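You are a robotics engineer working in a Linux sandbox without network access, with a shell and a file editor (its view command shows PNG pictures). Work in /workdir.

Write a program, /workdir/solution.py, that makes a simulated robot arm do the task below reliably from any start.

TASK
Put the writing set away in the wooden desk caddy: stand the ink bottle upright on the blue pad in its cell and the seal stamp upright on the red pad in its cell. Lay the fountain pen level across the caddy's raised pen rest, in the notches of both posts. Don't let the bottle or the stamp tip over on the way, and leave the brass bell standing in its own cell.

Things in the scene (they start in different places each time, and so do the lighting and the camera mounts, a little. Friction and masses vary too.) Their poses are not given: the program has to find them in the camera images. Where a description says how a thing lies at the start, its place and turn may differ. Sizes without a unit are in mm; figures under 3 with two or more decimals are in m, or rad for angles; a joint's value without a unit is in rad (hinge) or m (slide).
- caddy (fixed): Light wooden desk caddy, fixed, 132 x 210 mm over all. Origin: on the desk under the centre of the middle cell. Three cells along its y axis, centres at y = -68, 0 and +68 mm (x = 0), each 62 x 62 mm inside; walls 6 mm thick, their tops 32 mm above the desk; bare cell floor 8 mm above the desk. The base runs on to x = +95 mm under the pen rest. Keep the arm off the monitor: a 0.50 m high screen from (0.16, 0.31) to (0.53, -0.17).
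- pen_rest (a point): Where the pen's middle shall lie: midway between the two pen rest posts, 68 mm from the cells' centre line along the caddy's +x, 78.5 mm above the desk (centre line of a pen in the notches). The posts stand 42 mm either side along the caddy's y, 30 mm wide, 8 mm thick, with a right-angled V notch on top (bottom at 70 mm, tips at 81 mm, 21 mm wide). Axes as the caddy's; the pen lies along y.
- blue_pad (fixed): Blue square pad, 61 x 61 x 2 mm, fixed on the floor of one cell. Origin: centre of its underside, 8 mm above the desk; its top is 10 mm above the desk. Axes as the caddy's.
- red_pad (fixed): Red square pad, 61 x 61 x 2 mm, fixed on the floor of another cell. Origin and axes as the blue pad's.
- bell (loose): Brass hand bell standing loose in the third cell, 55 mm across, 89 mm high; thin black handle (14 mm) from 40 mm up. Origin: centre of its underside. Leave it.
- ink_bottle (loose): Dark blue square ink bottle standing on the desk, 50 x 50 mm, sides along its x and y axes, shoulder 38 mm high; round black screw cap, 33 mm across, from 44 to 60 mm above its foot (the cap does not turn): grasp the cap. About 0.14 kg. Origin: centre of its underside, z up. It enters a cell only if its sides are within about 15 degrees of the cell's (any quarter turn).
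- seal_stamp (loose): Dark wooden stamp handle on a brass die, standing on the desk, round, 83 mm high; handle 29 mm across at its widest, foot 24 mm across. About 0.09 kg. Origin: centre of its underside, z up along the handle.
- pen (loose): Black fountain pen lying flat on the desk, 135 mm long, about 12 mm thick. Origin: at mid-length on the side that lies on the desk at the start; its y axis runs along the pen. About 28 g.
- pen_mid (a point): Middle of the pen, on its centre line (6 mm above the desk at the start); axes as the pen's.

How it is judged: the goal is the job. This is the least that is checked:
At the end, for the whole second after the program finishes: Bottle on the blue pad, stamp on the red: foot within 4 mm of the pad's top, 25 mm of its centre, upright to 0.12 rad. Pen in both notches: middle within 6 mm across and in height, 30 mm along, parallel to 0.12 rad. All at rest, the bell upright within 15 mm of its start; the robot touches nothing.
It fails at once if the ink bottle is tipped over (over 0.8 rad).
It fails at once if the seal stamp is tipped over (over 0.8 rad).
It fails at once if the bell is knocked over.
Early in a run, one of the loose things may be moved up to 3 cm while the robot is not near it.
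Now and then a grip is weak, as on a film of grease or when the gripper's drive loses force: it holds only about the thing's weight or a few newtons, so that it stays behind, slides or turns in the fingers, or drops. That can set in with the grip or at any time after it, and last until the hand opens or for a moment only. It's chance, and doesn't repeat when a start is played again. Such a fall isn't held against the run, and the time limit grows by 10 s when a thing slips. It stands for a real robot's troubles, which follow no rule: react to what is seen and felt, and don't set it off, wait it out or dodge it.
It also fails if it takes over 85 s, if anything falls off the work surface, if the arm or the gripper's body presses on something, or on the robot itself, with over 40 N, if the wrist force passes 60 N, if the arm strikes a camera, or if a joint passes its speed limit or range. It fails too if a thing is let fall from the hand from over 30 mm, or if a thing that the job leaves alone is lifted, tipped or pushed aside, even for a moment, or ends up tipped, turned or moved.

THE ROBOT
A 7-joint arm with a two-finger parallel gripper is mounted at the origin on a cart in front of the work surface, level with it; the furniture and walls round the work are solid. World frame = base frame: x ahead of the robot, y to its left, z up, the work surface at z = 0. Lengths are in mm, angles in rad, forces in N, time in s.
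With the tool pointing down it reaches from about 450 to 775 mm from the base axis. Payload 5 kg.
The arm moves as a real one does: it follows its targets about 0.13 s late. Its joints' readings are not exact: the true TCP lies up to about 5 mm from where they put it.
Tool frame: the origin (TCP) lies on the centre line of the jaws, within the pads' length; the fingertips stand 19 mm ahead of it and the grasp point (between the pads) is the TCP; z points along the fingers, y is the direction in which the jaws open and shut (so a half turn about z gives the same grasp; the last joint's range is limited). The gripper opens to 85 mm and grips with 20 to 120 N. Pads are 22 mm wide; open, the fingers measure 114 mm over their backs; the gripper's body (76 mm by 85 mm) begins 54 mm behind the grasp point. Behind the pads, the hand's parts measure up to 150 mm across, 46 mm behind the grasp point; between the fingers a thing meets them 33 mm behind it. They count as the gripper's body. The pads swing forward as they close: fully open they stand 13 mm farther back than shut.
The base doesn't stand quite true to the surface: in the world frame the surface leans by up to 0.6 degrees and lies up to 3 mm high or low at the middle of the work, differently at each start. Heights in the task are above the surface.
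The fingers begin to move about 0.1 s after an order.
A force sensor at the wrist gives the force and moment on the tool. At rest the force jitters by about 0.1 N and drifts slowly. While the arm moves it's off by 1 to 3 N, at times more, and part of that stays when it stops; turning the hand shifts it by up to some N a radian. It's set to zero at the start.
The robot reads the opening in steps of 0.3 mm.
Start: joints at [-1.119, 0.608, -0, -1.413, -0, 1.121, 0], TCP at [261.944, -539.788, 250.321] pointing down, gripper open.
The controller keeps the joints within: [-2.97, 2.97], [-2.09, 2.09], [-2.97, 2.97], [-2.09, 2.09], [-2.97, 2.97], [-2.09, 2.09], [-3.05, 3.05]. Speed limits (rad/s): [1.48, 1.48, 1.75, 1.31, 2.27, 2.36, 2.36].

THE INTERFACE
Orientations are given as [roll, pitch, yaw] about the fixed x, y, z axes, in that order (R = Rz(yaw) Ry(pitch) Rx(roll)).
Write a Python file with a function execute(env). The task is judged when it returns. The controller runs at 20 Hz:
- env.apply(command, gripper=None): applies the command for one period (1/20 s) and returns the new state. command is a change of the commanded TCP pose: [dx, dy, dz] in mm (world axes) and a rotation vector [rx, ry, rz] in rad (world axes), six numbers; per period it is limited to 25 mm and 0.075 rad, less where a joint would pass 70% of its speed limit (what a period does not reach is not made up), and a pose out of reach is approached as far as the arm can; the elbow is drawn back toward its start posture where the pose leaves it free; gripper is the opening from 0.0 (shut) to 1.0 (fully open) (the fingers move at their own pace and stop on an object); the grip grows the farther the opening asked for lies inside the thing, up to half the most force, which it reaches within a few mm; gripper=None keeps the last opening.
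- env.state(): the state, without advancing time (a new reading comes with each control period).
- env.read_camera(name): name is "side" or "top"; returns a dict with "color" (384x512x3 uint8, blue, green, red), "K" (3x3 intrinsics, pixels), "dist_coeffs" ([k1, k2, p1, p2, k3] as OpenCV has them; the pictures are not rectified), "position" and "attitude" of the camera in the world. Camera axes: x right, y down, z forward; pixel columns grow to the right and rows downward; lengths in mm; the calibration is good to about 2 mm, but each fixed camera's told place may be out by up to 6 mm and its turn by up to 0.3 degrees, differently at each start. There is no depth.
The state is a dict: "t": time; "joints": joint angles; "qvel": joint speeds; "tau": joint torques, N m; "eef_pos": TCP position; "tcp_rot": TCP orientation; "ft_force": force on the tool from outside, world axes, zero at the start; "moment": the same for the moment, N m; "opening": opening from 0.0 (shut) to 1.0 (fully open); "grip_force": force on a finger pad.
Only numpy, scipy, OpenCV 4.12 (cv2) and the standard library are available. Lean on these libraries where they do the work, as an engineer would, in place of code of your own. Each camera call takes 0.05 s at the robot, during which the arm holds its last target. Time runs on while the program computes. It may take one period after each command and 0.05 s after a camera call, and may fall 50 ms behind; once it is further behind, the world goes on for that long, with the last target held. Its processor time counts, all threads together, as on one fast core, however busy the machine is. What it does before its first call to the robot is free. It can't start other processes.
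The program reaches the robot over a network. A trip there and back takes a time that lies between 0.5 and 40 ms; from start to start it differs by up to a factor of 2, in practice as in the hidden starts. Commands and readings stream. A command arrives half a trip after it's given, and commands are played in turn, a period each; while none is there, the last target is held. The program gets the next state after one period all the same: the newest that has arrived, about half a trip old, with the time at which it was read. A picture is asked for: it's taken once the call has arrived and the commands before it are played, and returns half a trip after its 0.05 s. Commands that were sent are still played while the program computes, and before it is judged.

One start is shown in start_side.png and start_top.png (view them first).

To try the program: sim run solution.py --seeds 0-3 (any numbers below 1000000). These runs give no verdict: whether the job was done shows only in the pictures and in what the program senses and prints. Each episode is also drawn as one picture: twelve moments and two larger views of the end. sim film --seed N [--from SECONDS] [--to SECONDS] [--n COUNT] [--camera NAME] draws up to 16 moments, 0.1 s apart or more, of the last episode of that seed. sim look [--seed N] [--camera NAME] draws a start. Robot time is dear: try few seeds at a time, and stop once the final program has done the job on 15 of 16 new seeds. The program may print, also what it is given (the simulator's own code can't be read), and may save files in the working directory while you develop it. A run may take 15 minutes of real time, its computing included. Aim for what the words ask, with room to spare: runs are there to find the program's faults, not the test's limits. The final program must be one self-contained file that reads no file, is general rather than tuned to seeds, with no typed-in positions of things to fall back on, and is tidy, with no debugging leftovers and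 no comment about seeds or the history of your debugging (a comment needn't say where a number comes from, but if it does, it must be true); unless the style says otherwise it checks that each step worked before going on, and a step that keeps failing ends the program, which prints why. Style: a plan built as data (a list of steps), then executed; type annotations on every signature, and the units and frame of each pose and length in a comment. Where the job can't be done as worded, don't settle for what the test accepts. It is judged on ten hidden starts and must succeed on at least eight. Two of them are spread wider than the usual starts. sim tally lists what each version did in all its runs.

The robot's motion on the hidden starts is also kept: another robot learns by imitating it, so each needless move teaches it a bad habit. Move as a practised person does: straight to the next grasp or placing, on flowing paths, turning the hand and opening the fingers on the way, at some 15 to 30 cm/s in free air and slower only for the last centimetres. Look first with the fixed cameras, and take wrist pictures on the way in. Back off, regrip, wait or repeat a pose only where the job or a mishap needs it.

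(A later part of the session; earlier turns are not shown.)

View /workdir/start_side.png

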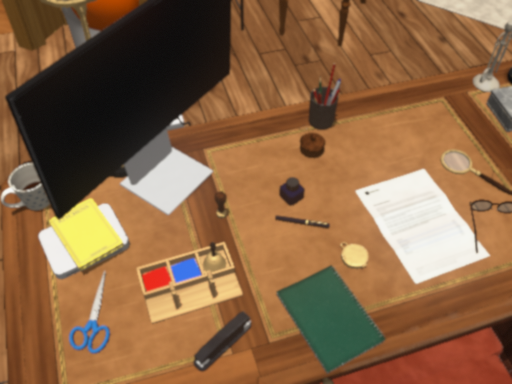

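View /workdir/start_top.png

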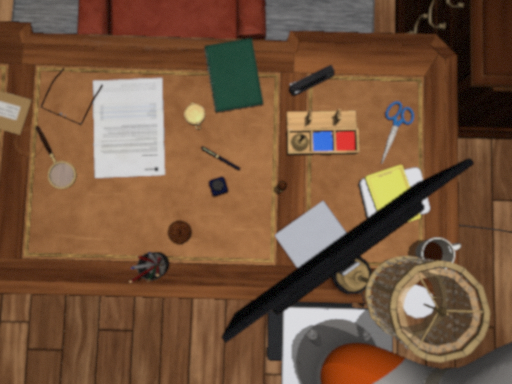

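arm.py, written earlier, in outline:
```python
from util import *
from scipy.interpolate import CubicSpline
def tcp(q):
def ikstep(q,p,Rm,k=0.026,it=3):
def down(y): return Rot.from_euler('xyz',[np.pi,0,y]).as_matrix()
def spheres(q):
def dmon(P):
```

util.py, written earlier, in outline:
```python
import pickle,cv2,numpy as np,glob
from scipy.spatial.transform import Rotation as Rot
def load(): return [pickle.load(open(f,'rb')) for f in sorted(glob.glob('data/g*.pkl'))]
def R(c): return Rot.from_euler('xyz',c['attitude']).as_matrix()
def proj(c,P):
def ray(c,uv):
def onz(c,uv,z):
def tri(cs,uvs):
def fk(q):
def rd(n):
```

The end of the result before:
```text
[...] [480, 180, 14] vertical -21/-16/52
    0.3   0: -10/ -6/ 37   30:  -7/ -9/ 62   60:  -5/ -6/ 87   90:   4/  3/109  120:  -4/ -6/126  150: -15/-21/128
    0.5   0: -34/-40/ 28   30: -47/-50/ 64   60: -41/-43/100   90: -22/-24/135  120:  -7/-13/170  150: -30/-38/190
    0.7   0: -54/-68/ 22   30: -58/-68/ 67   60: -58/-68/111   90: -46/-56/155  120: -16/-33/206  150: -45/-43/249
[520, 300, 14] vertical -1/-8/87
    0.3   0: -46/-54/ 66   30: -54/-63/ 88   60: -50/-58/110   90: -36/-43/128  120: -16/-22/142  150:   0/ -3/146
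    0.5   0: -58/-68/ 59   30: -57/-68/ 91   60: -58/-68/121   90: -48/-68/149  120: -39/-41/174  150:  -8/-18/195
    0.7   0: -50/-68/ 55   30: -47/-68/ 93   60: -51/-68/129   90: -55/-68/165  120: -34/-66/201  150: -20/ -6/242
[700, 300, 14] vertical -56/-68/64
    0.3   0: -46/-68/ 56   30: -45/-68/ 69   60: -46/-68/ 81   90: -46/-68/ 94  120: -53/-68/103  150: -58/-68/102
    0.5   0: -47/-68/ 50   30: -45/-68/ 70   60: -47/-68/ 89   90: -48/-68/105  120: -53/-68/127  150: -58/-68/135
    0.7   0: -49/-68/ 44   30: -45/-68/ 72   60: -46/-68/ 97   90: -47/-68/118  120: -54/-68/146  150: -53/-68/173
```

```bash
cd /workdir; for n in A B; do cat exlib.txt > e3.py; cat >> e3.py <<E
def execute(env):
    a=A(env,'e3$n')
    entry(a)
    x,y={'A':(700,300),'B':(440,190)}['$n']
    a.go([[x,y,250,0]],g=.5); a.wait(10)
    for z in np.arange(250,25,-2.):
        a.step(np.array([x,y,z,0]))
    a.wait(5); a.snap()
E
sim run e3.py --seeds 3; done; python3 -c "
from arm import *
for n in 'AB':
  L,P=rd('ex/e3%s.pkl'%n)
  for p,g,s in L[-3:]: print('%.2f'%s['t'],s['eef_pos'],s['joints'],fk(s['joints'])[3][:3,3].round(),s['tau'][:4])
  q=L[-1][2]['joints']; c,r=spheres(q)
  print('monitor: spheres',dmon(c)-r,'axis',[(dmon(a).min(),dmon(a).argmin()/40) for a in axis_pts(q)])
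"
```

```text
seed 3: stopped at 6.27 s: the arm or the gripper's body pressed on something with over 40 N (arm upper2 on monitor_c0) (6.27 s)
  peaks (forces smoothed over 0.04 s; joint_speed as a share of its limit): {'wrist_N': 7.3, 'joint_speed': 0.7}
seed 3 drawn, picture: /workdir/pics/film_20_3.png
1 run
seed 3: stopped at 10.01 s: the arm or the gripper's body pressed on something with over 40 N (arm wrist1 on monitor_c0) (10.01 s)
  peaks (forces smoothed over 0.04 s; joint_speed as a share of its limit): {'wrist_N': 1.49, 'joint_speed': 0.48}
seed 3 drawn, picture: /workdir/pics/film_21_3.png
1 run
6.15 [664.58 299.53 250.12] [ 0.37  0.93  0.12 -0.84 -0.1   1.37  0.37] [314. 124. 610.] [  0.93 -75.94   0.98  24.92]
6.20 [672.7  299.62 250.1 ] [ 0.38  0.96  0.11 -0.8  -0.09  1.39  0.39] [320. 126. 602.] [  1.06 -79.14   1.45  23.36]
6.25 [679.9  299.72 250.06] [ 0.38  0.98  0.11 -0.75 -0.09  1.41  0.4 ] [324. 128. 594.] [  0.96 -82.49   1.66  21.64]
monitor: spheres [ 37.26   8.84  -2.9   12.58  24.66  18.61  10.44  39.97  78.5  131.34 161.11  84.9  127.64 154.37] axis [(np.float64(57.2799178302565), np.float64(0.8)), (np.float64(93.96524817460592), np.float64(0.0))]
9.90 [440.01 190.01 135.1 ] [ 0.39  0.55  0.03 -1.88 -0.02  0.71  0.43] [202.  82. 719.] [  0.06 -48.75  -0.08  16.99]
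9.95 [440.08 190.05 133.16] [ 0.39  0.55  0.03 -1.88 -0.02  0.71  0.43] [204.  83. 718.] [ -0.96 -45.19  -0.51  13.38]
10.00 [440.54 190.35 131.54] [ 0.39  0.55  0.03 -1.88 -0.02  0.7   0.43] [205.  83. 717.] [ -3.08 -35.31  -1.84   4.27]
monitor: spheres [117.25 121.88 128.94 144.19 154.74 157.98 149.42 118.47  58.09   0.69 -15.72 137.67 165.74 181.02] axis [(np.float64(187.92531616060887), np.float64(0.675)), (np.float64(57.02683315313735), np.float64(0.575))]
```

```bash
cd /workdir; cat > zoom.py <<'E'
from util import *
D=load()
# hand-read montage coordinates (x,y in the 1.6x top montage)
st=[(124,272),(545,198),(1103,252),(1530,188),(136,593),(634,605),(1078,588),(1596,535),(153,970),(564,944),(1075,949),(1574,974),(145,1319),(673,1279),(1182,1297),(1668,1276)]
bo=[(226,275),(621,265),(1072,216),(1608,303),(193,567),(612,560),(1018,586),(1616,655),(130,1008),(729,911),(1093,990),(1603,1026),(153,1360),(617,1241),(1117,1342),(1577,1325)]
pe=[(141,200),(665,153),(1152,171),(1600,187),(129,534),(693,572),(1167,489),(1565,541),(137,877),(620,908),(1114,891),(1616,940),(116,1239),(583,1271),(1148,1203),(1547,1240)]
def w(l,z): return [onz(d['top'][0],[(x%480)/1.6+130,(y%352)/1.6+50],z)[0] for d,(x,y) in zip(D,l)]
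S,B,Pn=w(st,70),w(bo,45),w(pe,6)
if __name__=='__main__':
  rows=[]
  for pts,h in ((S,40),(B,30)):
    for cam in ('top','side'):
      r=[]
      for d,p in zip(D,pts):
        c=d[cam][0];u,v=proj(c,[p[0],p[1],h])[0].astype(int)
        r.append(cv2.resize((255*(np.mean([c['color'] for c in d[cam]],0)[v-20:v+20,u-20:u+20]/255)**.75).astype(np.uint8),None,fx=6,fy=6,interpolation=cv2.INTER_CUBIC))
      rows+=[np.hstack(r[:8]),np.hstack(r[8:])]
  cv2.imwrite('pics/a.png',np.vstack(rows))
  for s,b,p in zip(S,B,Pn): print(s[:2].round(),b[:2].round(),p[:2].round(),np.hypot(*p[:2]).round())
E
python3 zoom.py
```

View /workdir/pics/a.png

```text
[422. 393.] [417. 211.] [558. 369.] 669.0
[526. 481.] [404. 349.] [611. 266.] 667.0
[444. 351.] [513. 408.] [598. 259.] 652.0
[555. 443.] [345. 305.] [563. 320.] 647.0
[485. 351.] [530. 249.] [600. 366.] 702.0
[445. 326.] [531. 367.] [509. 218.] 553.0
[461. 383.] [464. 497.] [658. 225.] 696.0
[559. 300.] [345. 267.] [556. 360.] 662.0
[426. 322.] [360. 366.] [606. 351.] 700.0
[468. 471.] [533. 171.] [541. 376.] 659.0
[456. 381.] [381. 352.] [567. 311.] 647.0
[424. 363.] [333. 312.] [491. 292.] 571.0
[422. 338.] [349. 322.] [576. 402.] 702.0
[486. 265.] [559. 367.] [508. 435.] 669.0
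[477. 213.] [400. 331.] [660. 270.] 714.0
[499. 203.] [414. 367.] [574. 427.] 715.0
```

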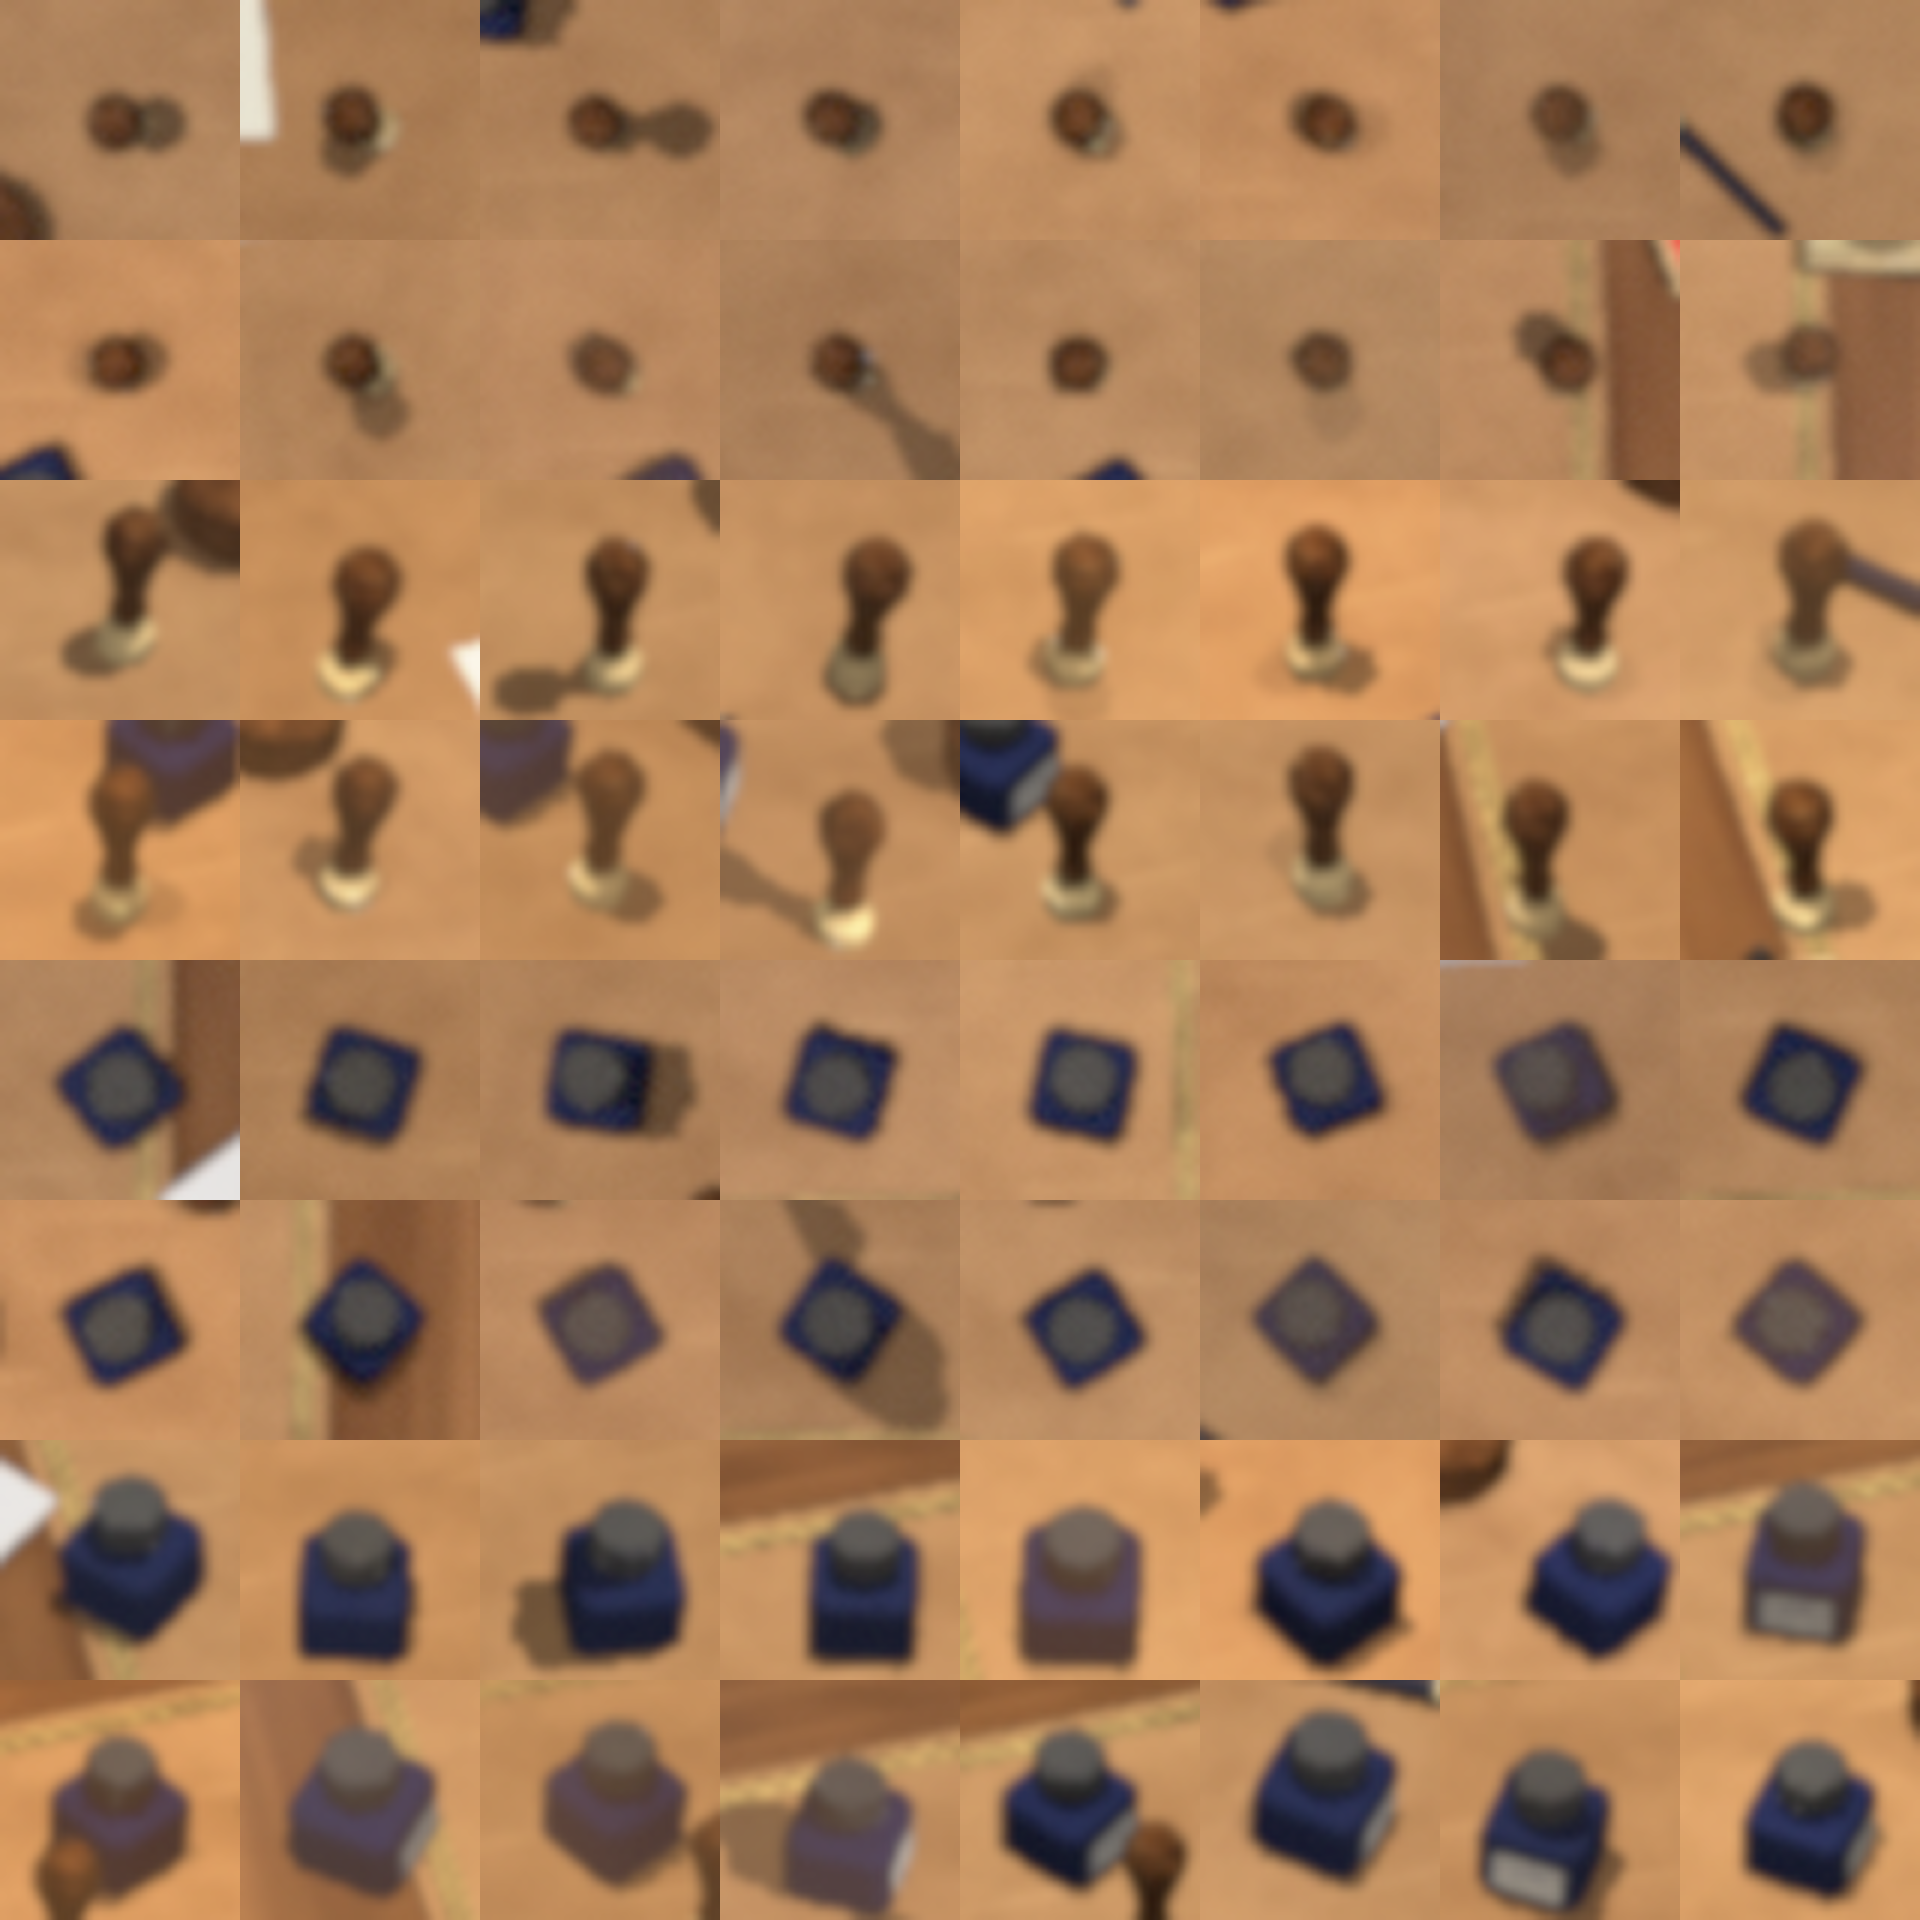

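```bash
cd /workdir; cat > exlib2.txt <<'E'
import numpy as np, cv2, pickle, os
from scipy.spatial.transform import Rotation as Rot
from scipy.interpolate import CubicSpline
def ori(p): return Rot.from_rotvec([-p[5],p[4],0])*Rot.from_euler('xyz',[np.pi,0,p[3]])
def fk(q):
    T=np.eye(4);out=[]
    for i,(a,d) in enumerate(zip(q,[157.5,202.5,204.5,215.5,184.5,215.5,81])):
        if i==3:a=-a
        c,s=np.cos(a),np.sin(a)
        A=np.array([[c,-s,0,0],[s,c,0,0],[0,0,1,d],[0,0,0,1]] if i%2==0 else [[c,0,s,0],[0,1,0,0],[-s,0,c,d],[0,0,0,1]]);T=T@A;out.append(T)
    return out
SPH=[(2,0,35,68),(2,23,85,59),(2,35,105,57),(2,48,125,55),(2,52,150,56),(2,56,175,59),(2,45,215,68),(2,0,215,68),
     (3,-46,10,70),(3,-52,60,58),(3,-43,90,59),(3,-34,120,60),(3,-17,150,63),(3,0,184,68),(4,0,33,60),(4,-30,90,45)]
MA=np.array([160,310.]);MU=np.array([370,-480.]);ML=np.linalg.norm(MU);MU/=ML;MN=np.array([-MU[1],MU[0]])
def dmon(P):
    s=(P[:,:2]-MA)@MU; n=(P[:,:2]-MA)@MN+3+8*s/600
    return np.linalg.norm(np.c_[np.abs(s-ML/2)-ML/2,np.abs(n)-7,P[:,2]-502].clip(0),axis=1)
def clear(q):
    T=fk(q); return dmon(np.array([T[l][:3,3]+T[l][:3,1]*a+T[l][:3,2]*b for l,a,b,r in SPH]))-[s[3] for s in SPH]
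class A:
    def __init__(s,env,name):
        s.env=env; s.s=env.state(); s.p=np.r_[s.s['eef_pos'],s.s['tcp_rot'][2],0,0]; s.f=open('ex/%s.pkl'%name,'wb'); s.h=[]
    def step(s,p,g=None):
        s.s=s.env.apply(np.r_[p[:3]-s.p[:3],(ori(p)*ori(s.p).inv()).as_rotvec()],g); s.p=p.copy(); pickle.dump(('l',s.p,g,s.s),s.f); s.f.flush(); s.h.append(s.s)
    def go(s,pts,v=200,g=None,stop=None):
        P=np.array([s.p]+[list(p)+[0]*(6-len(p)) for p in pts],float); L=np.r_[0,np.cumsum(np.linalg.norm(np.diff(P,axis=0)*[1,1,1,200,350,350],axis=1)+1e-3)]
        c=CubicSpline(L,P,bc_type='natural'); n=max(6,int(L[-1]/v*20*1.3))
        for u in np.arange(1,n+1)/n:
            s.step(c(L[-1]*(3*u*u-2*u**3)),g)
            if stop and stop(): return False
        return True
    def wait(s,n,g=None):
        for _ in range(n): s.step(s.p,g)
    def snap(s):
        pickle.dump(('p',dict(s=s.s,side=s.env.read_camera('side'),top=s.env.read_camera('top'))),s.f); s.f.flush()
    def probe(s,zmin):
        slow=0
        while s.p[2]>zmin:
            c=clear(s.s['joints']).min()
            v=np.clip((c-7)*4,9,70); slow=slow+1 if v<=9 else 0
            s.step(s.p-[0,0,v/20,0,0,0])
            if slow>4:
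                base=np.median([h['tau'] for h in s.h[-5:-1]],0)
                if s.s['tau'][1]-base[1]>1.6:
                    st=s.s
                    s.step(s.p+[0,0,6,0,0,0]); s.wait(3)
                    print('hit',np.round(st['eef_pos'],1),np.round(st['joints'],2),'model %.1f'%c,clear(st['joints']).argmin(),[round(h['tau'][1]-base[1],1) for h in s.h[-6:]])
                    pickle.dump(('p',dict(hit=st,base=base,h=s.h[-8:])),s.f); return
        print('none',s.p,clear(s.s['joints']).min())
def pol(r,a,z,y=0,lr=0,lt=0): return [r*np.cos(a),r*np.sin(a),z,y,lr*np.cos(a)-lt*np.sin(a),lr*np.sin(a)+lt*np.cos(a)]
def entry(a,y=.4):
    a.go([pol(500,-1.05,480,-1.),pol(440,-.7,640,-.7),pol(430,-.2,670,-.2),pol(440,.3,640,0.3),pol(540,.5,420,y),pol(610,.5,250,y)],v=350)
E
cat > pre.py <<'E'
exec(open('exlib2.txt').read())
from arm import ikstep
def eq(p):
    q=np.array([.4,.9,0,-1.3,0,.95,0.])
    for i in range(12): q=ikstep(q,np.array(p[:3],float),ori(p).as_matrix(),k=.8,it=2)
    return q
def zc(p,c):
    lo,hi=-20,330
    for i in range(8):
        p=list(p);p[2]=(lo+hi)/2
        if clear(eq(p)).min()>c: hi=p[2]
        else: lo=p[2]
    return round(p[2]),clear(eq(p)).argmin(),eq(p).round(2)
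if __name__=='__main__':
  for a in [(690,.5,0,0),(690,.65,0,0),(690,.8,0,0),(670,.65,0,.25),(690,.65,0,-.25),(690,.45,0,-.25),(680,.45,0,.25),(700,.35,0,0),(710,.25,0,0),(690,.2,0,.25),(755,.55,-.35,0),(760,.4,-.35,.1),(770,.4,-.4,-.1),(480,.45,0,0),(450,.6,0,0),(420,.8,0,0),(520,.35,0,0),(440,.45,0,.25),(470,.6,0,-.2),
    (620,.05,0,0),(600,-.02,0,.15),(620,-.1,-.1,.3),(660,-.12,-.2,.35),(690,-.1,-.25,.3),(720,-.05,-.3,.2),(760,0,-.35,.2),(740,0,-.2,.2),(650,-.12,-.25,.45),(680,0,-.2,0),(680,0,0,0)]:
    p=pol(a[0],a[1],0,0,a[2],a[3]); print(a,np.round(p[:2]),zc(p,0),zc(p,16)[0])
E
python3 pre.py
```

```text
(690, 0.5, 0, 0) [606. 331.] (118, np.int64(3), array([ 0.5 ,  0.96, -0.  , -1.14,  0.  ,  1.04,  0.5 ])) 156
(690, 0.65, 0, 0) [549. 418.] (113, np.int64(3), array([ 0.65,  0.97, -0.  , -1.14,  0.  ,  1.03,  0.65])) 151
(690, 0.8, 0, 0) [481. 495.] (99, np.int64(4), array([ 0.8 ,  0.99, -0.  , -1.14,  0.  ,  1.01,  0.8 ])) 134
(670, 0.65, 0, 0.25) [533. 405.] (99, np.int64(4), array([ 0.84,  0.97, -0.15, -1.21, -0.15,  0.99,  0.83])) 129
(690, 0.65, 0, -0.25) [549. 418.] (121, np.int64(3), array([ 0.48,  0.98,  0.14, -1.12,  0.15,  1.07,  0.48])) 162
(690, 0.45, 0, -0.25) [621. 300.] (113, np.int64(3), array([ 0.28,  0.99,  0.14, -1.12,  0.15,  1.06,  0.28])) 154
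(680, 0.45, 0, 0.25) [612. 296.] (129, np.int64(3), array([ 0.63,  0.95, -0.14, -1.17, -0.15,  1.06,  0.62])) 167
(700, 0.35, 0, 0) [658. 240.] (134, np.int64(3), array([ 0.35,  0.96, -0.  , -1.09,  0.  ,  1.09,  0.35])) 176
(710, 0.25, 0, 0) [688. 176.] (148, np.int64(3), array([ 0.25,  0.97, -0.  , -1.03,  0.  ,  1.14,  0.25])) 195
(690, 0.2, 0, 0.25) [676. 137.] (151, np.int64(3), array([ 0.37,  0.94, -0.14, -1.11, -0.15,  1.12,  0.36])) 192
(755, 0.55, -0.35, 0) [644. 395.] (88, np.int64(3), array([ 0.55,  0.96, -0.  , -1.28,  0.  ,  0.55,  0.55])) 121
(760, 0.4, -0.35, 0.1) [700. 296.] (110, np.int64(3), array([ 0.5 ,  0.95, -0.09, -1.25, -0.07,  0.6 ,  0.5 ])) 143
(770, 0.4, -0.4, -0.1) [709. 300.] (85, np.int64(3), array([ 0.3 ,  0.99,  0.11, -1.26,  0.07,  0.5 ,  0.29])) 121
(480, 0.45, 0, 0) [432. 209.] (126, np.int64(14), array([ 0.45,  0.56, -0.  , -1.88,  0.  ,  0.69,  0.45])) 162
(450, 0.6, 0, 0) [371. 254.] (137, np.int64(14), array([ 0.6 ,  0.5 , -0.  , -1.97,  0.  ,  0.68,  0.6 ])) 173
(420, 0.8, 0, 0) [293. 301.] (167, np.int64(15), array([ 0.8 ,  0.38, -0.  , -2.04,  0.  ,  0.72,  0.8 ])) 192
(520, 0.35, 0, 0) [488. 178.] (113, np.int64(13), array([ 0.35,  0.65, -0.  , -1.77,  0.  ,  0.72,  0.35])) 148
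(440, 0.45, 0, 0.25) [396. 191.] (145, np.int64(14), array([ 0.75,  0.49, -0.18, -1.98, -0.25,  0.72,  0.79])) 170
(470, 0.6, 0, -0.2) [388. 265.] (140, np.int64(14), array([ 0.37,  0.54,  0.14, -1.9 ,  0.19,  0.73,  0.35])) 176
(620, 0.05, 0, 0) [619.  31.] (137, np.int64(13), array([ 0.05,  0.79, -0.  , -1.42,  0.  ,  0.93,  0.05])) 178
(600, -0.02, 0, 0.15) [600. -12.] (143, np.int64(13), array([ 0.11,  0.75, -0.09, -1.48, -0.11,  0.92,  0.11])) 178
(620, -0.1, -0.1, 0.3) [617. -62.] (151, np.int64(13), array([ 0.18,  0.76, -0.21, -1.5 , -0.23,  0.85,  0.17])) 189
(660, -0.12, -0.2, 0.35) [655. -79.] (134, np.int64(12), array([ 0.21,  0.83, -0.28, -1.45, -0.26,  0.75,  0.22])) 192
(690, -0.1, -0.25, 0.3) [687. -69.] (134, np.int64(12), array([ 0.19,  0.85, -0.25, -1.4 , -0.22,  0.71,  0.19])) 186
(720, -0.05, -0.3, 0.2) [719. -36.] (134, np.int64(12), array([ 0.14,  0.87, -0.18, -1.35, -0.15,  0.66,  0.15])) 176
(760, 0, -0.35, 0.2) [760.   0.] (115, np.int64(3), array([ 0.19,  0.95, -0.18, -1.24, -0.14,  0.63,  0.2 ])) 162
(740, 0, -0.2, 0.2) [740.   0.] (124, np.int64(3), array([ 0.16,  0.97, -0.14, -1.15, -0.13,  0.85,  0.16])) 162
(650, -0.12, -0.25, 0.45) [645. -78.] (102, np.int64(11), array([ 0.35,  0.9 , -0.4 , -1.52, -0.31,  0.64,  0.35])) 192
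(680, 0, -0.2, 0) [680.   0.] (162, np.int64(13), array([ 0.  ,  0.77, -0.  , -1.39,  0.  ,  0.78, -0.  ])) 195
(680, 0, 0, 0) [680.   0.] (151, np.int64(12), array([ 0.  ,  0.9 , -0.  , -1.17,  0.  ,  1.07, -0.  ])) 189
```

```bash
cd /workdir; cat exlib2.txt > e4.py; cat >> e4.py <<'E'
def execute(env):
    a=A(env,'e4a')
    entry(a); a.wait(1,.3)
    for r,az,lr,lt,z in [(700,.5,0,0,180),(705,.65,0,0,185),(710,.8,0,0,180),(690,.65,0,.25,175),(700,.65,0,-.25,185),(700,.45,0,-.25,180),(690,.45,0,.25,190),(775,.4,-.35,.1,180),(715,.25,0,0,210),(690,.2,0,.25,200),
         (680,0,0,0,195),(600,.05,0,0,185),(600,-.02,0,.15,185),(620,-.1,-.1,.3,195),(520,.3,0,0,165),(480,.45,0,0,170),(450,.6,0,0,180),(440,.45,0,.25,180)]:
        p=pol(r,az,z,az,lr,lt)
        m=(a.p+p)/2; m[2]=max(a.p[2],z)+12
        a.go([m,p],v=170)
        a.probe(105 if az<.25 or r<460 else 60)
E
sim run e4.py --seeds 12
```

```text
seed 12: stopped at 54.65 s: the arm or the gripper's body pressed on something with over 40 N (arm upper2 on lamp_left_c6) (54.65 s)
  peaks (forces smoothed over 0.04 s; joint_speed as a share of its limit): {'wrist_N': 2.4, 'joint_speed': 0.48}
  printed:
    hit [614.3 335.6 132.3] [ 0.47  0.97  0.05 -1.09 -0.05  1.09  0.03] model 1.0 3 [np.float64(0.5), np.float64(2.2), np.float64(-1.5), np.float64(-6.7), np.float64(3.7), np.float64(3.3)]
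    hit [561.3 426.7 140.6] [ 0.64  0.97  0.02 -1.06 -0.02  1.11  0.01] model 1.0 3 [np.float64(0.7), np.float64(2.1), np.float64(-2.0), np.float64(-6.7), np.float64(3.6), np.float64(3.2)]
    hit [494.7 509.3 136.2] [ 0.79  0.99  0.01 -1.04 -0.01  1.12  0.01] model 1.7 4 [np.float64(0.9), np.float64(2.4), np.float64(-1.6), np.float64(-6.9), np.float64(3.5), np.float64(3.2)]
    hit [549.3 417.6 128.9] [ 0.82  0.97 -0.13 -1.12 -0.16  1.08  0.17] model 0.6 4 [np.float64(0.8), np.float64(2.6), np.float64(-1.5), np.float64(-6.9), np.float64(3.7), np.float64(3.3)]
    hit [557.3 423.7 142.4] [ 0.49  0.98  0.12 -1.07  0.16  1.13 -0.16] model 1.3 3 [np.float64(1.2), np.float64(2.8), np.float64(-1.4), np.float64(-7.1), np.float64(3.4), np.float64(3.0)]
    hit [630.3 304.5 136.1] [ 0.29  0.98  0.12 -1.07  0.17  1.12 -0.17] model 0.9 3 [np.float64(0.9), np.float64(2.5), np.float64(-1.6), np.float64(-6.9), np.float64(3.6), np.float64(3.2)]
    hit [621.3 300.2 145.4] [ 0.62  0.95 -0.13 -1.12 -0.16  1.11  0.17] model -0.2 3 [np.float64(1.3), np.float64(3.3), np.float64(-0.5), np.float64(-6.9), np.float64(3.5), np.float64(3.1)]
    hit [713.8 301.8 128.1] [ 0.48  0.95 -0.08 -1.19 -0.09  0.66  0.11] model 0.0 3 [np.float64(0.4), np.float64(1.9), np.float64(-2.5), np.float64(-6.9), np.float64(3.9), np.float64(3.4)]
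    hit [692.8 176.9 158.8] [ 0.25  0.97 -0.   -1.    0.    1.17 -0.  ] model 0.1 3 [np.float64(0.9), np.float64(2.2), np.float64(-1.8), np.float64(-6.7), np.float64(3.3), np.float64(3.0)]
    hit [676.3 137.1 145.8] [ 0.37  0.95 -0.13 -1.12 -0.16  1.11  0.16] model -0.9 3 [np.float64(1.3), np.float64(3.1), np.float64(-1.0), np.float64(-7.0), np.float64(3.4), np.float64(3.0)]
seed 12 drawn, picture: /workdir/pics/film_22_12.png
1 run
```

```bash
cd /workdir; cat > t.py <<'E'
from util import rd,np
exec(open('exlib2.txt').read())
L,P=rd('ex/e4a.pkl')
for p,g,s in L[-6:]: print(s['t'],s['eef_pos'],s['joints'],s['tau'])
def lamp(q):
    T=fk(q);c=np.array([T[l][:3,3]+T[l][:3,1]*a+T[l][:3,2]*b for l,a,b,r in SPH]);r=np.array([s[3] for s in SPH])
    print(np.c_[c,r][:10].round().T)
    for z in (440,460,480,500,520,560): print(z,(np.linalg.norm(c-[248,-44,z],axis=1)-r)[:10].round())
lamp(L[-1][2]['joints']); lamp([-0.34,0.78,0.12,-0.84,-0.08,1.53,0.03]); lamp(rd('ex/e2.pkl')[0][-1][2]['joints'])
E
python3 t.py
cat exlib2.txt > e4.py; cat >> e4.py <<'E'
def execute(env):
    a=A(env,'e4b')
    entry(a); a.wait(1,.3)
    for r,az,lr,lt,z in [(440,.45,0,.25,180),(450,.6,0,0,180),(480,.45,0,0,170),(520,.3,0,0,165),(600,.12,0,0,170),(600,-.02,0,.2,175),(620,-.1,-.1,.3,190),(660,-.12,-.2,.35,185),(720,-.05,-.3,.2,175),(670,.07,0,0,175)]:
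        p=pol(r,az,z,az,lr,lt)
        m=(a.p+p)/2; m[2]=max(a.p[2],z)+12
        a.go([m,p],v=170)
        a.probe(105 if az<.25 or r<460 else 60)
E
sed -i 's/round(h\[.tau.\]\[1\]-base\[1\],1)/round(float(h["tau"][1]-base[1]),1)/' e4.py exlib2.txt
sim run e4.py --seeds 1
```

```text
54.35 [678.62  56.29 207.56] [ 0.17  0.83 -0.08 -1.14 -0.05  1.16  0.05] [  0.12 -64.4   -2.02  23.64  -0.86  -0.05   0.01]
54.4 [678.81  48.89 207.44] [ 0.15  0.83 -0.08 -1.14 -0.03  1.16  0.04] [  1.02 -65.    -1.85  23.9   -0.92  -0.09   0.02]
54.45 [678.98  41.66 206.68] [ 0.13  0.83 -0.07 -1.14 -0.02  1.16  0.03] [  1.93 -65.76  -1.67  24.13  -1.    -0.03   0.05]
54.5 [679.15  34.67 205.46] [ 0.11  0.83 -0.07 -1.15 -0.01  1.16  0.02] [  2.87 -66.6   -1.5   24.31  -1.06   0.01   0.07]
54.55 [679.31  28.08 203.93] [ 0.1   0.83 -0.06 -1.15 -0.    1.16  0.01] [  3.8  -67.48  -1.33  24.43  -1.12   0.03   0.09]
54.6 [679.46  21.96 202.26] [ 0.08  0.84 -0.06 -1.15  0.01  1.15  0.01] [  4.71 -68.36  -1.18  24.48  -1.19   0.05   0.11]
[[177. 213. 227. 242. 260. 278. 308. 310. 322. 368.]
 [ 14.  40.  54.  68.  73.  79.  70.  25. -20. -25.]
 [521. 553. 566. 579. 595. 612. 639. 641. 640. 620.]
 [ 68.  59.  57.  55.  56.  59.  68.  68.  70.  58.]]
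440 [ 54.  86. 104. 123. 139. 155. 170. 154. 144. 159.]
460 [ 42.  71.  89. 108. 124. 139. 153. 136. 126. 143.]
480 [ 33.  58.  75.  94. 109. 124. 137. 118. 107. 127.]
500 [ 26.  47.  63.  82.  96. 110. 122. 101.  90. 113.]
520 [ 24.  38.  53.  71.  84.  97. 108.  85.  73.  99.]
560 [32. 33. 43. 59. 67. 78. 84. 56. 41. 77.]
[[ 159.  198.  214.  231.  248.  266.  289.  278.  277.  323.]
 [ -56.  -46.  -39.  -31.  -33.  -35.  -55.  -98. -145. -164.]
 [ 530.  568.  583.  598.  616.  635.  662.  658.  654.  651.]
 [  68.   59.   57.   55.   56.   59.   68.   68.   70.   58.]]
440 [ 59.  78.  90. 105. 121. 137. 158. 159. 169. 196.]
460 [ 46.  60.  71.  85. 101. 117. 139. 140. 151. 180.]
480 [ 35.  42.  52.  65.  81.  97. 119. 121. 134. 164.]
500 [ 27.  25.  33.  46.  61.  77. 100. 102. 117. 149.]
520 [ 23.  10.  15.  26.  41.  57.  80.  84. 101. 135.]
560 [ 27.  -8. -16. -11.   1.  18.  43.  48.  71. 110.]
[[184. 220. 235. 249. 268. 287. 319. 322. 334. 376.]
 [ 14.  39.  53.  67.  72.  77.  69.  24. -21. -24.]
 [513. 545. 558. 571. 586. 602. 628. 628. 622. 594.]
 [ 68.  59.  57.  55.  56.  59.  68.  68.  70.  58.]]
440 [ 45.  78.  96. 116. 132. 148. 162. 145. 133. 143.]
460 [ 33.  63.  81. 101. 117. 132. 146. 128. 115. 128.]
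480 [ 24.  50.  68.  88. 103. 118. 131. 111.  98. 114.]
500 [ 19.  40.  56.  76.  90. 105. 117.  95.  81. 102.]
520 [ 19.  32.  47.  67.  79.  93. 103.  79.  66.  91.]
560 [30. 30. 40. 56. 65. 75. 81. 53. 39. 75.]
seed 1: stopped at 7.84 s: the arm or the gripper's body pressed on something with over 40 N (arm wrist1 on monitor_c0) (7.84 s)
  peaks (forces smoothed over 0.04 s; joint_speed as a share of its limit): {'wrist_N': 1.46, 'joint_speed': 0.45}
seed 1 drawn, picture: /workdir/pics/film_23_1.png
1 run
```

```bash
cd /workdir; cat > t.py <<'E'
from util import rd,np
import sys
exec(open('exlib2.txt').read())
L,P=rd('ex/%s.pkl'%sys.argv[1])
for p,g,s in L[-6:]: print(s['t'],s['eef_pos'],s['joints'],s['tau'],clear(s['joints'])[-4:])
print(clear(rd('ex/e3B.pkl')[0][-2][2]['joints'])[-4:])
E
python3 t.py e4b; python3 -c "
from util import *
P=rd('ex/e1.pkl')[1]+rd('ex/e2.pkl')[1][-2:]
exec(open('exlib2.txt').read())
o=[]
for p in (P[1],P[3],P[4],P[-1]):
  r=[]
  for cam in ('top','side'):
    c=p[cam];im=cv2.resize((255*(c['color']/255)**.7).astype(np.uint8),None,fx=2,fy=2,interpolation=cv2.INTER_CUBIC);T=fk(p['s']['joints'])
    for l,a,b,rad in SPH:
      x=T[l][:3,3]+T[l][:3,1]*a+T[l][:3,2]*b; u=proj(c,x)[0]*2+.5; cv2.circle(im,tuple(u.astype(int)),int(2*rad*c['K'][0,0]/((x-c['position'])@R(c))[2]),(0,255,0),1)
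    r.append(im[:,200:800])
  o.append(np.vstack(r))
cv2.imwrite('pics/a.png',np.hstack(o[1:]))
"
```

View /workdir/pics/a.png

```text
7.55 [396.18 191.36 159.54] [ 0.59  0.46  0.02 -1.98 -0.37  0.78  0.43] [  0.64 -45.29  -1.03  17.58  -0.59   0.37  -0.09] [58.53 25.92  8.98 16.96]
7.6 [396.16 191.37 158.61] [ 0.59  0.46  0.02 -1.98 -0.37  0.78  0.43] [  0.32 -45.05  -0.85  17.48  -0.6    0.36  -0.05] [57.92 25.31  8.37 16.77]
7.65 [396.18 191.37 157.9 ] [ 0.59  0.46  0.02 -1.98 -0.37  0.77  0.43] [  0.06 -44.64  -0.72  17.36  -0.75   0.34  -0.06] [57.45 24.84  7.9  16.63]
7.7 [396.18 191.37 157.32] [ 0.59  0.46  0.02 -1.98 -0.37  0.77  0.43] [ -0.08 -44.27  -0.69  17.27  -0.81   0.31  -0.02] [57.08 24.46  7.53 16.51]
7.75 [396.24 191.38 156.86] [ 0.6   0.47  0.01 -1.98 -0.37  0.77  0.43] [  0.86 -39.68   0.07  15.9   -0.56   0.28  -0.01] [56.78 24.15  7.22 16.42]
7.8 [396.47 191.4  156.6 ] [ 0.6   0.47  0.01 -1.98 -0.37  0.77  0.43] [  1.4  -31.52   1.99  13.39  -0.35   0.3    0.04] [56.61 23.98  7.06 16.39]
[38.51  8.71 -0.07 17.49]
```

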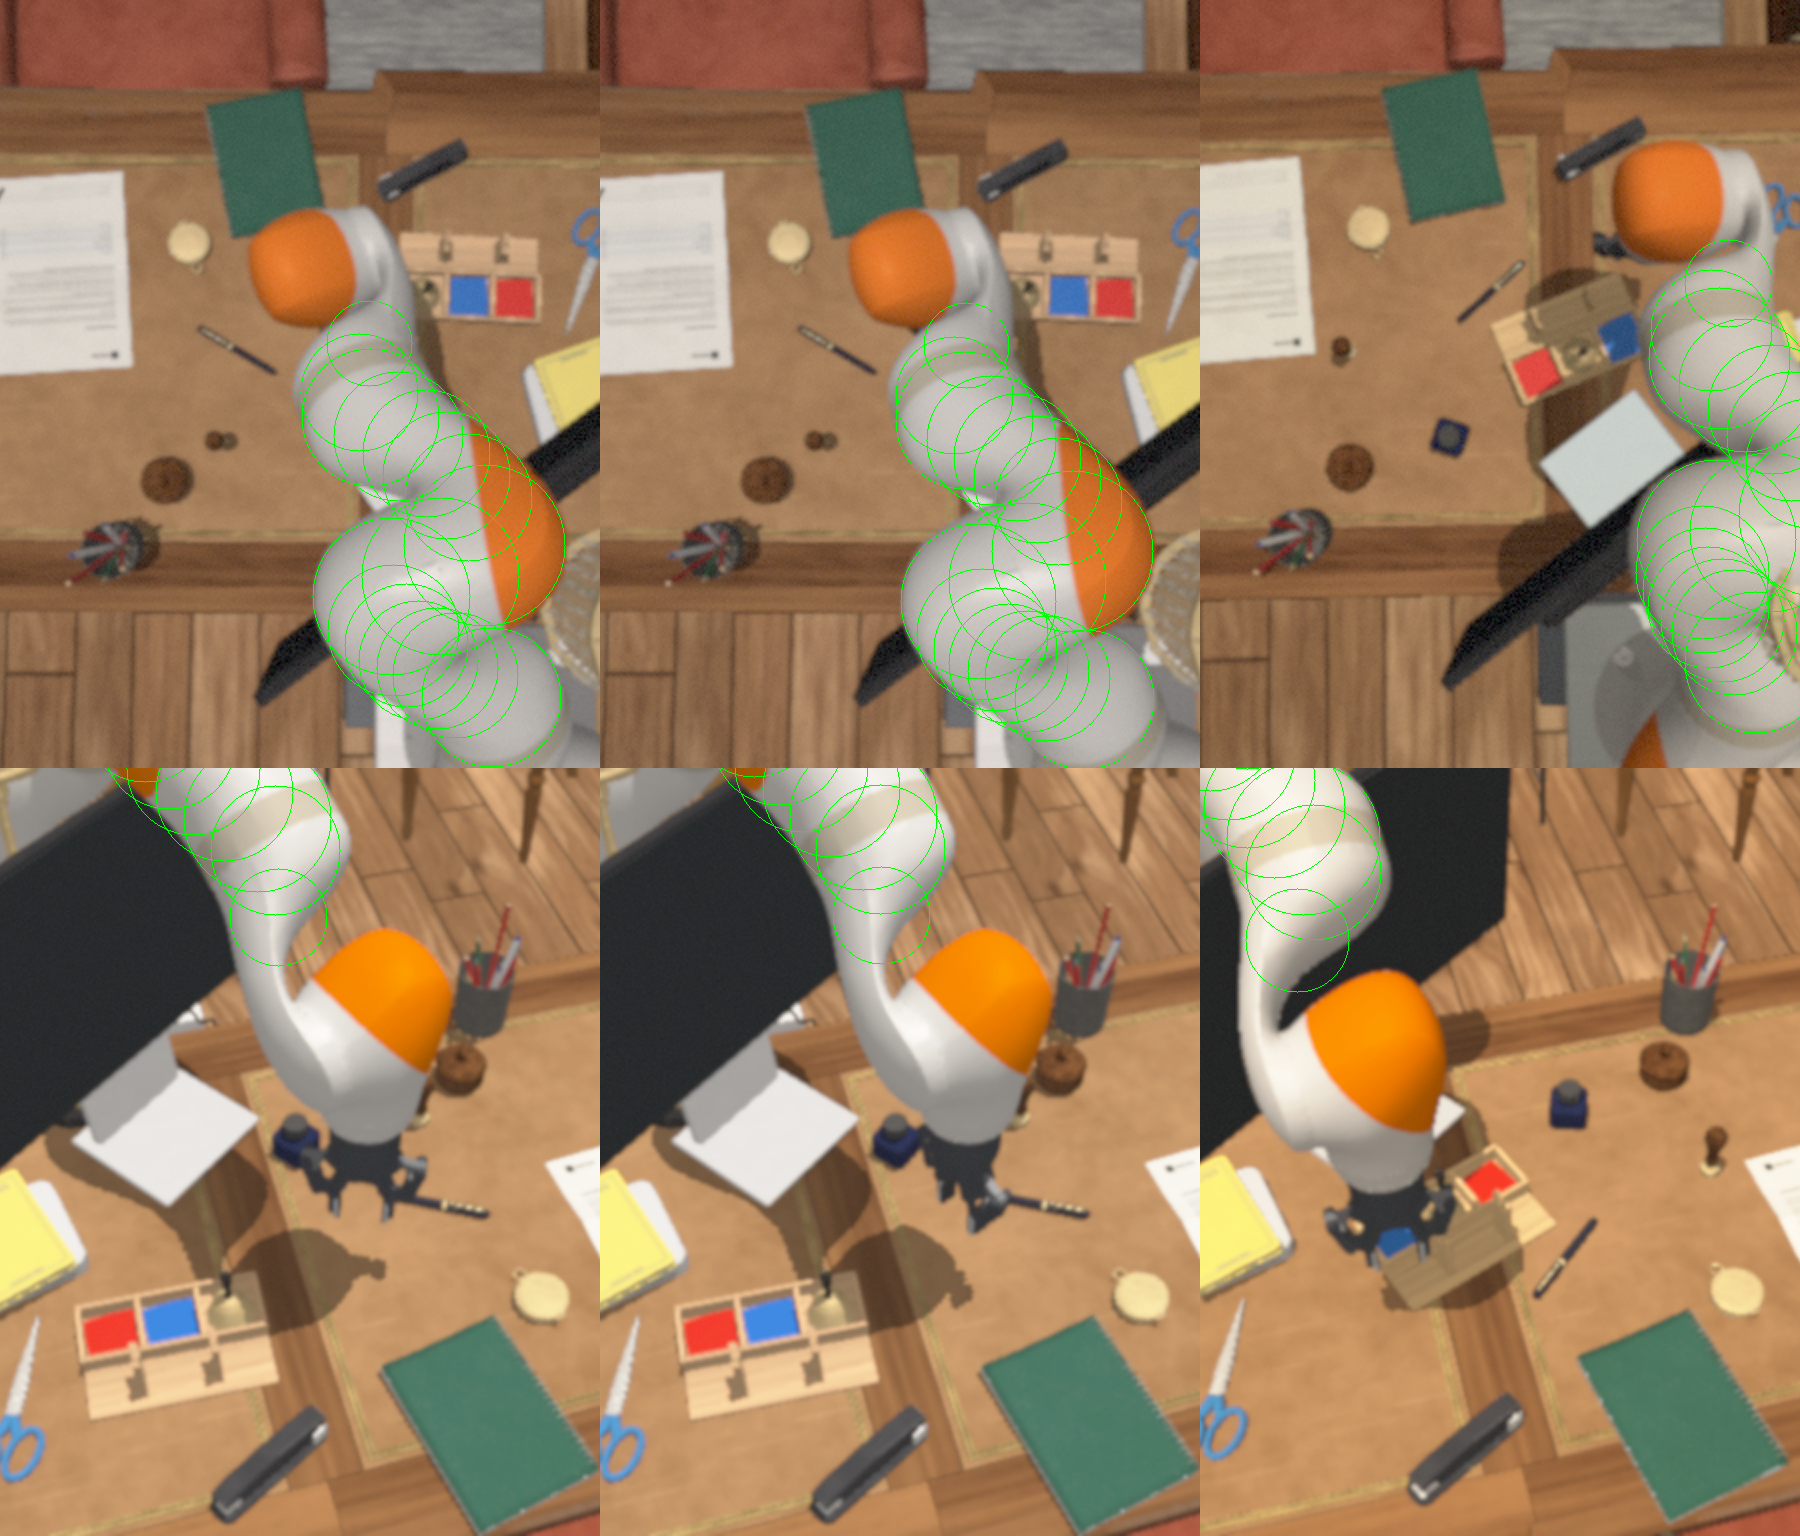

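```bash
cd /workdir; sed -i 's/(4,0,33,60),(4,-30,90,45)\]/(4,0,20,66),(4,0,45,60),(4,-20,90,50),(4,-45,150,45),(4,-55,215,52),(5,0,0,70)]/; s/np.clip((c-7)\*4,9,70)/np.clip((c-10)*4,8,70)/' exlib2.txt; python3 t.py e4b | tail -3
cat exlib2.txt > e4.py; cat >> e4.py <<'E'
def execute(env):
    a=A(env,'e4c')
    entry(a); a.wait(1,.3)
    for r,az,lr,lt,z in [(440,.45,0,.25,200),(450,.6,0,0,190),(480,.45,0,0,180),(490,.6,0,-.2,170),(520,.3,0,0,170),(580,.17,0,0,170),(600,.0,0,.2,180),(620,-.1,-.1,.3,190),(660,-.12,-.2,.35,185),(720,-.05,-.3,.2,175),(670,.1,0,0.05,175)]:
        p=pol(r,az,z,az,lr,lt)
        m=(a.p+p)/2; m[2]=max(a.p[2],z)+12
        a.go([m,p],v=170)
        a.probe(105 if az<.25 or r<460 else 85)
E
sim run e4.py --seeds 1
```

```text
7.75 [396.24 191.38 156.86] [ 0.6   0.47  0.01 -1.98 -0.37  0.77  0.43] [  0.86 -39.68   0.07  15.9   -0.56   0.28  -0.01] [ 8.23 50.99 88.12 57.17]
7.8 [396.47 191.4  156.6 ] [ 0.6   0.47  0.01 -1.98 -0.37  0.77  0.43] [  1.4  -31.52   1.99  13.39  -0.35   0.3    0.04] [ 8.21 51.03 88.11 57.22]
[14.63 51.89 83.94 78.1 ]
seed 1: ran (61.61 s)
  peaks (forces smoothed over 0.04 s; joint_speed as a share of its limit): {'wrist_N': 2.58, 'joint_speed': 0.45}
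  printed:
    hit [396.3 191.4 156.8] [ 0.64  0.47 -0.04 -1.98 -0.34  0.76  0.4 ] model 0.1 15 [0.4, 5.9, 2.4, -6.1, 4.2, 3.6]
    hit [371.4 254.1 154.8] [ 0.56  0.46  0.05 -1.96 -0.03  0.72  0.03] model 4.7 15 [0.0, 2.2, -2.1, -5.7, 4.3, 3.6]
    hit [432.3 208.8 151.6] [ 0.45  0.52 -0.01 -1.88  0.    0.75 -0.  ] model 7.6 15 [0.8, 2.9, -3.2, -5.7, 4.2, 3.5]
    hit [404.5 276.8 141.4] [ 0.38  0.57  0.13 -1.84  0.19  0.76 -0.24] model 4.9 14 [0.9, 1.8, -5.8, -6.3, 3.9, 3.2]
    hit [496.9 153.8 132.7] [ 0.32  0.62 -0.02 -1.76  0.02  0.76 -0.01] model 3.2 14 [0.9, 1.9, -5.3, -6.5, 3.6, 3.0]
    hit [571.7  98.2 113.4] [ 0.18  0.75 -0.01 -1.57  0.01  0.82 -0.01] model 1.9 13 [0.9, 1.9, -4.7, -6.4, 3.9, 3.2]
    hit [600.1   0.  123.1] [ 0.17  0.79 -0.12 -1.49 -0.15  0.89  0.18] model 3.0 13 [1.0, 2.0, -4.2, -6.5, 3.8, 3.2]
    hit [617.  -61.9 153.7] [ 0.16  0.75 -0.19 -1.5  -0.24  0.85  0.29] model 0.9 13 [0.8, 1.8, -4.0, -6.2, 3.9, 3.3]
    hit [655.3 -79.  147.9] [ 0.19  0.81 -0.23 -1.45 -0.3   0.78  0.36] model 2.5 13 [0.9, 1.8, -4.3, -6.6, 3.7, 3.1]
    hit [719.2 -35.9 139.2] [ 0.12  0.86 -0.15 -1.35 -0.19  0.67  0.22] model 0.1 12 [1.0, 2.1, -3.6, -6.7, 3.7, 3.2]
    none [ 6.66652791e+02  6.68883892e+01  1.04787354e+02  1.00000000e-01
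     -4.99167083e-03  4.97502083e-02] 1.3487403386095806
seed 1 drawn, picture: /workdir/pics/film_24_1.png
1 run
```

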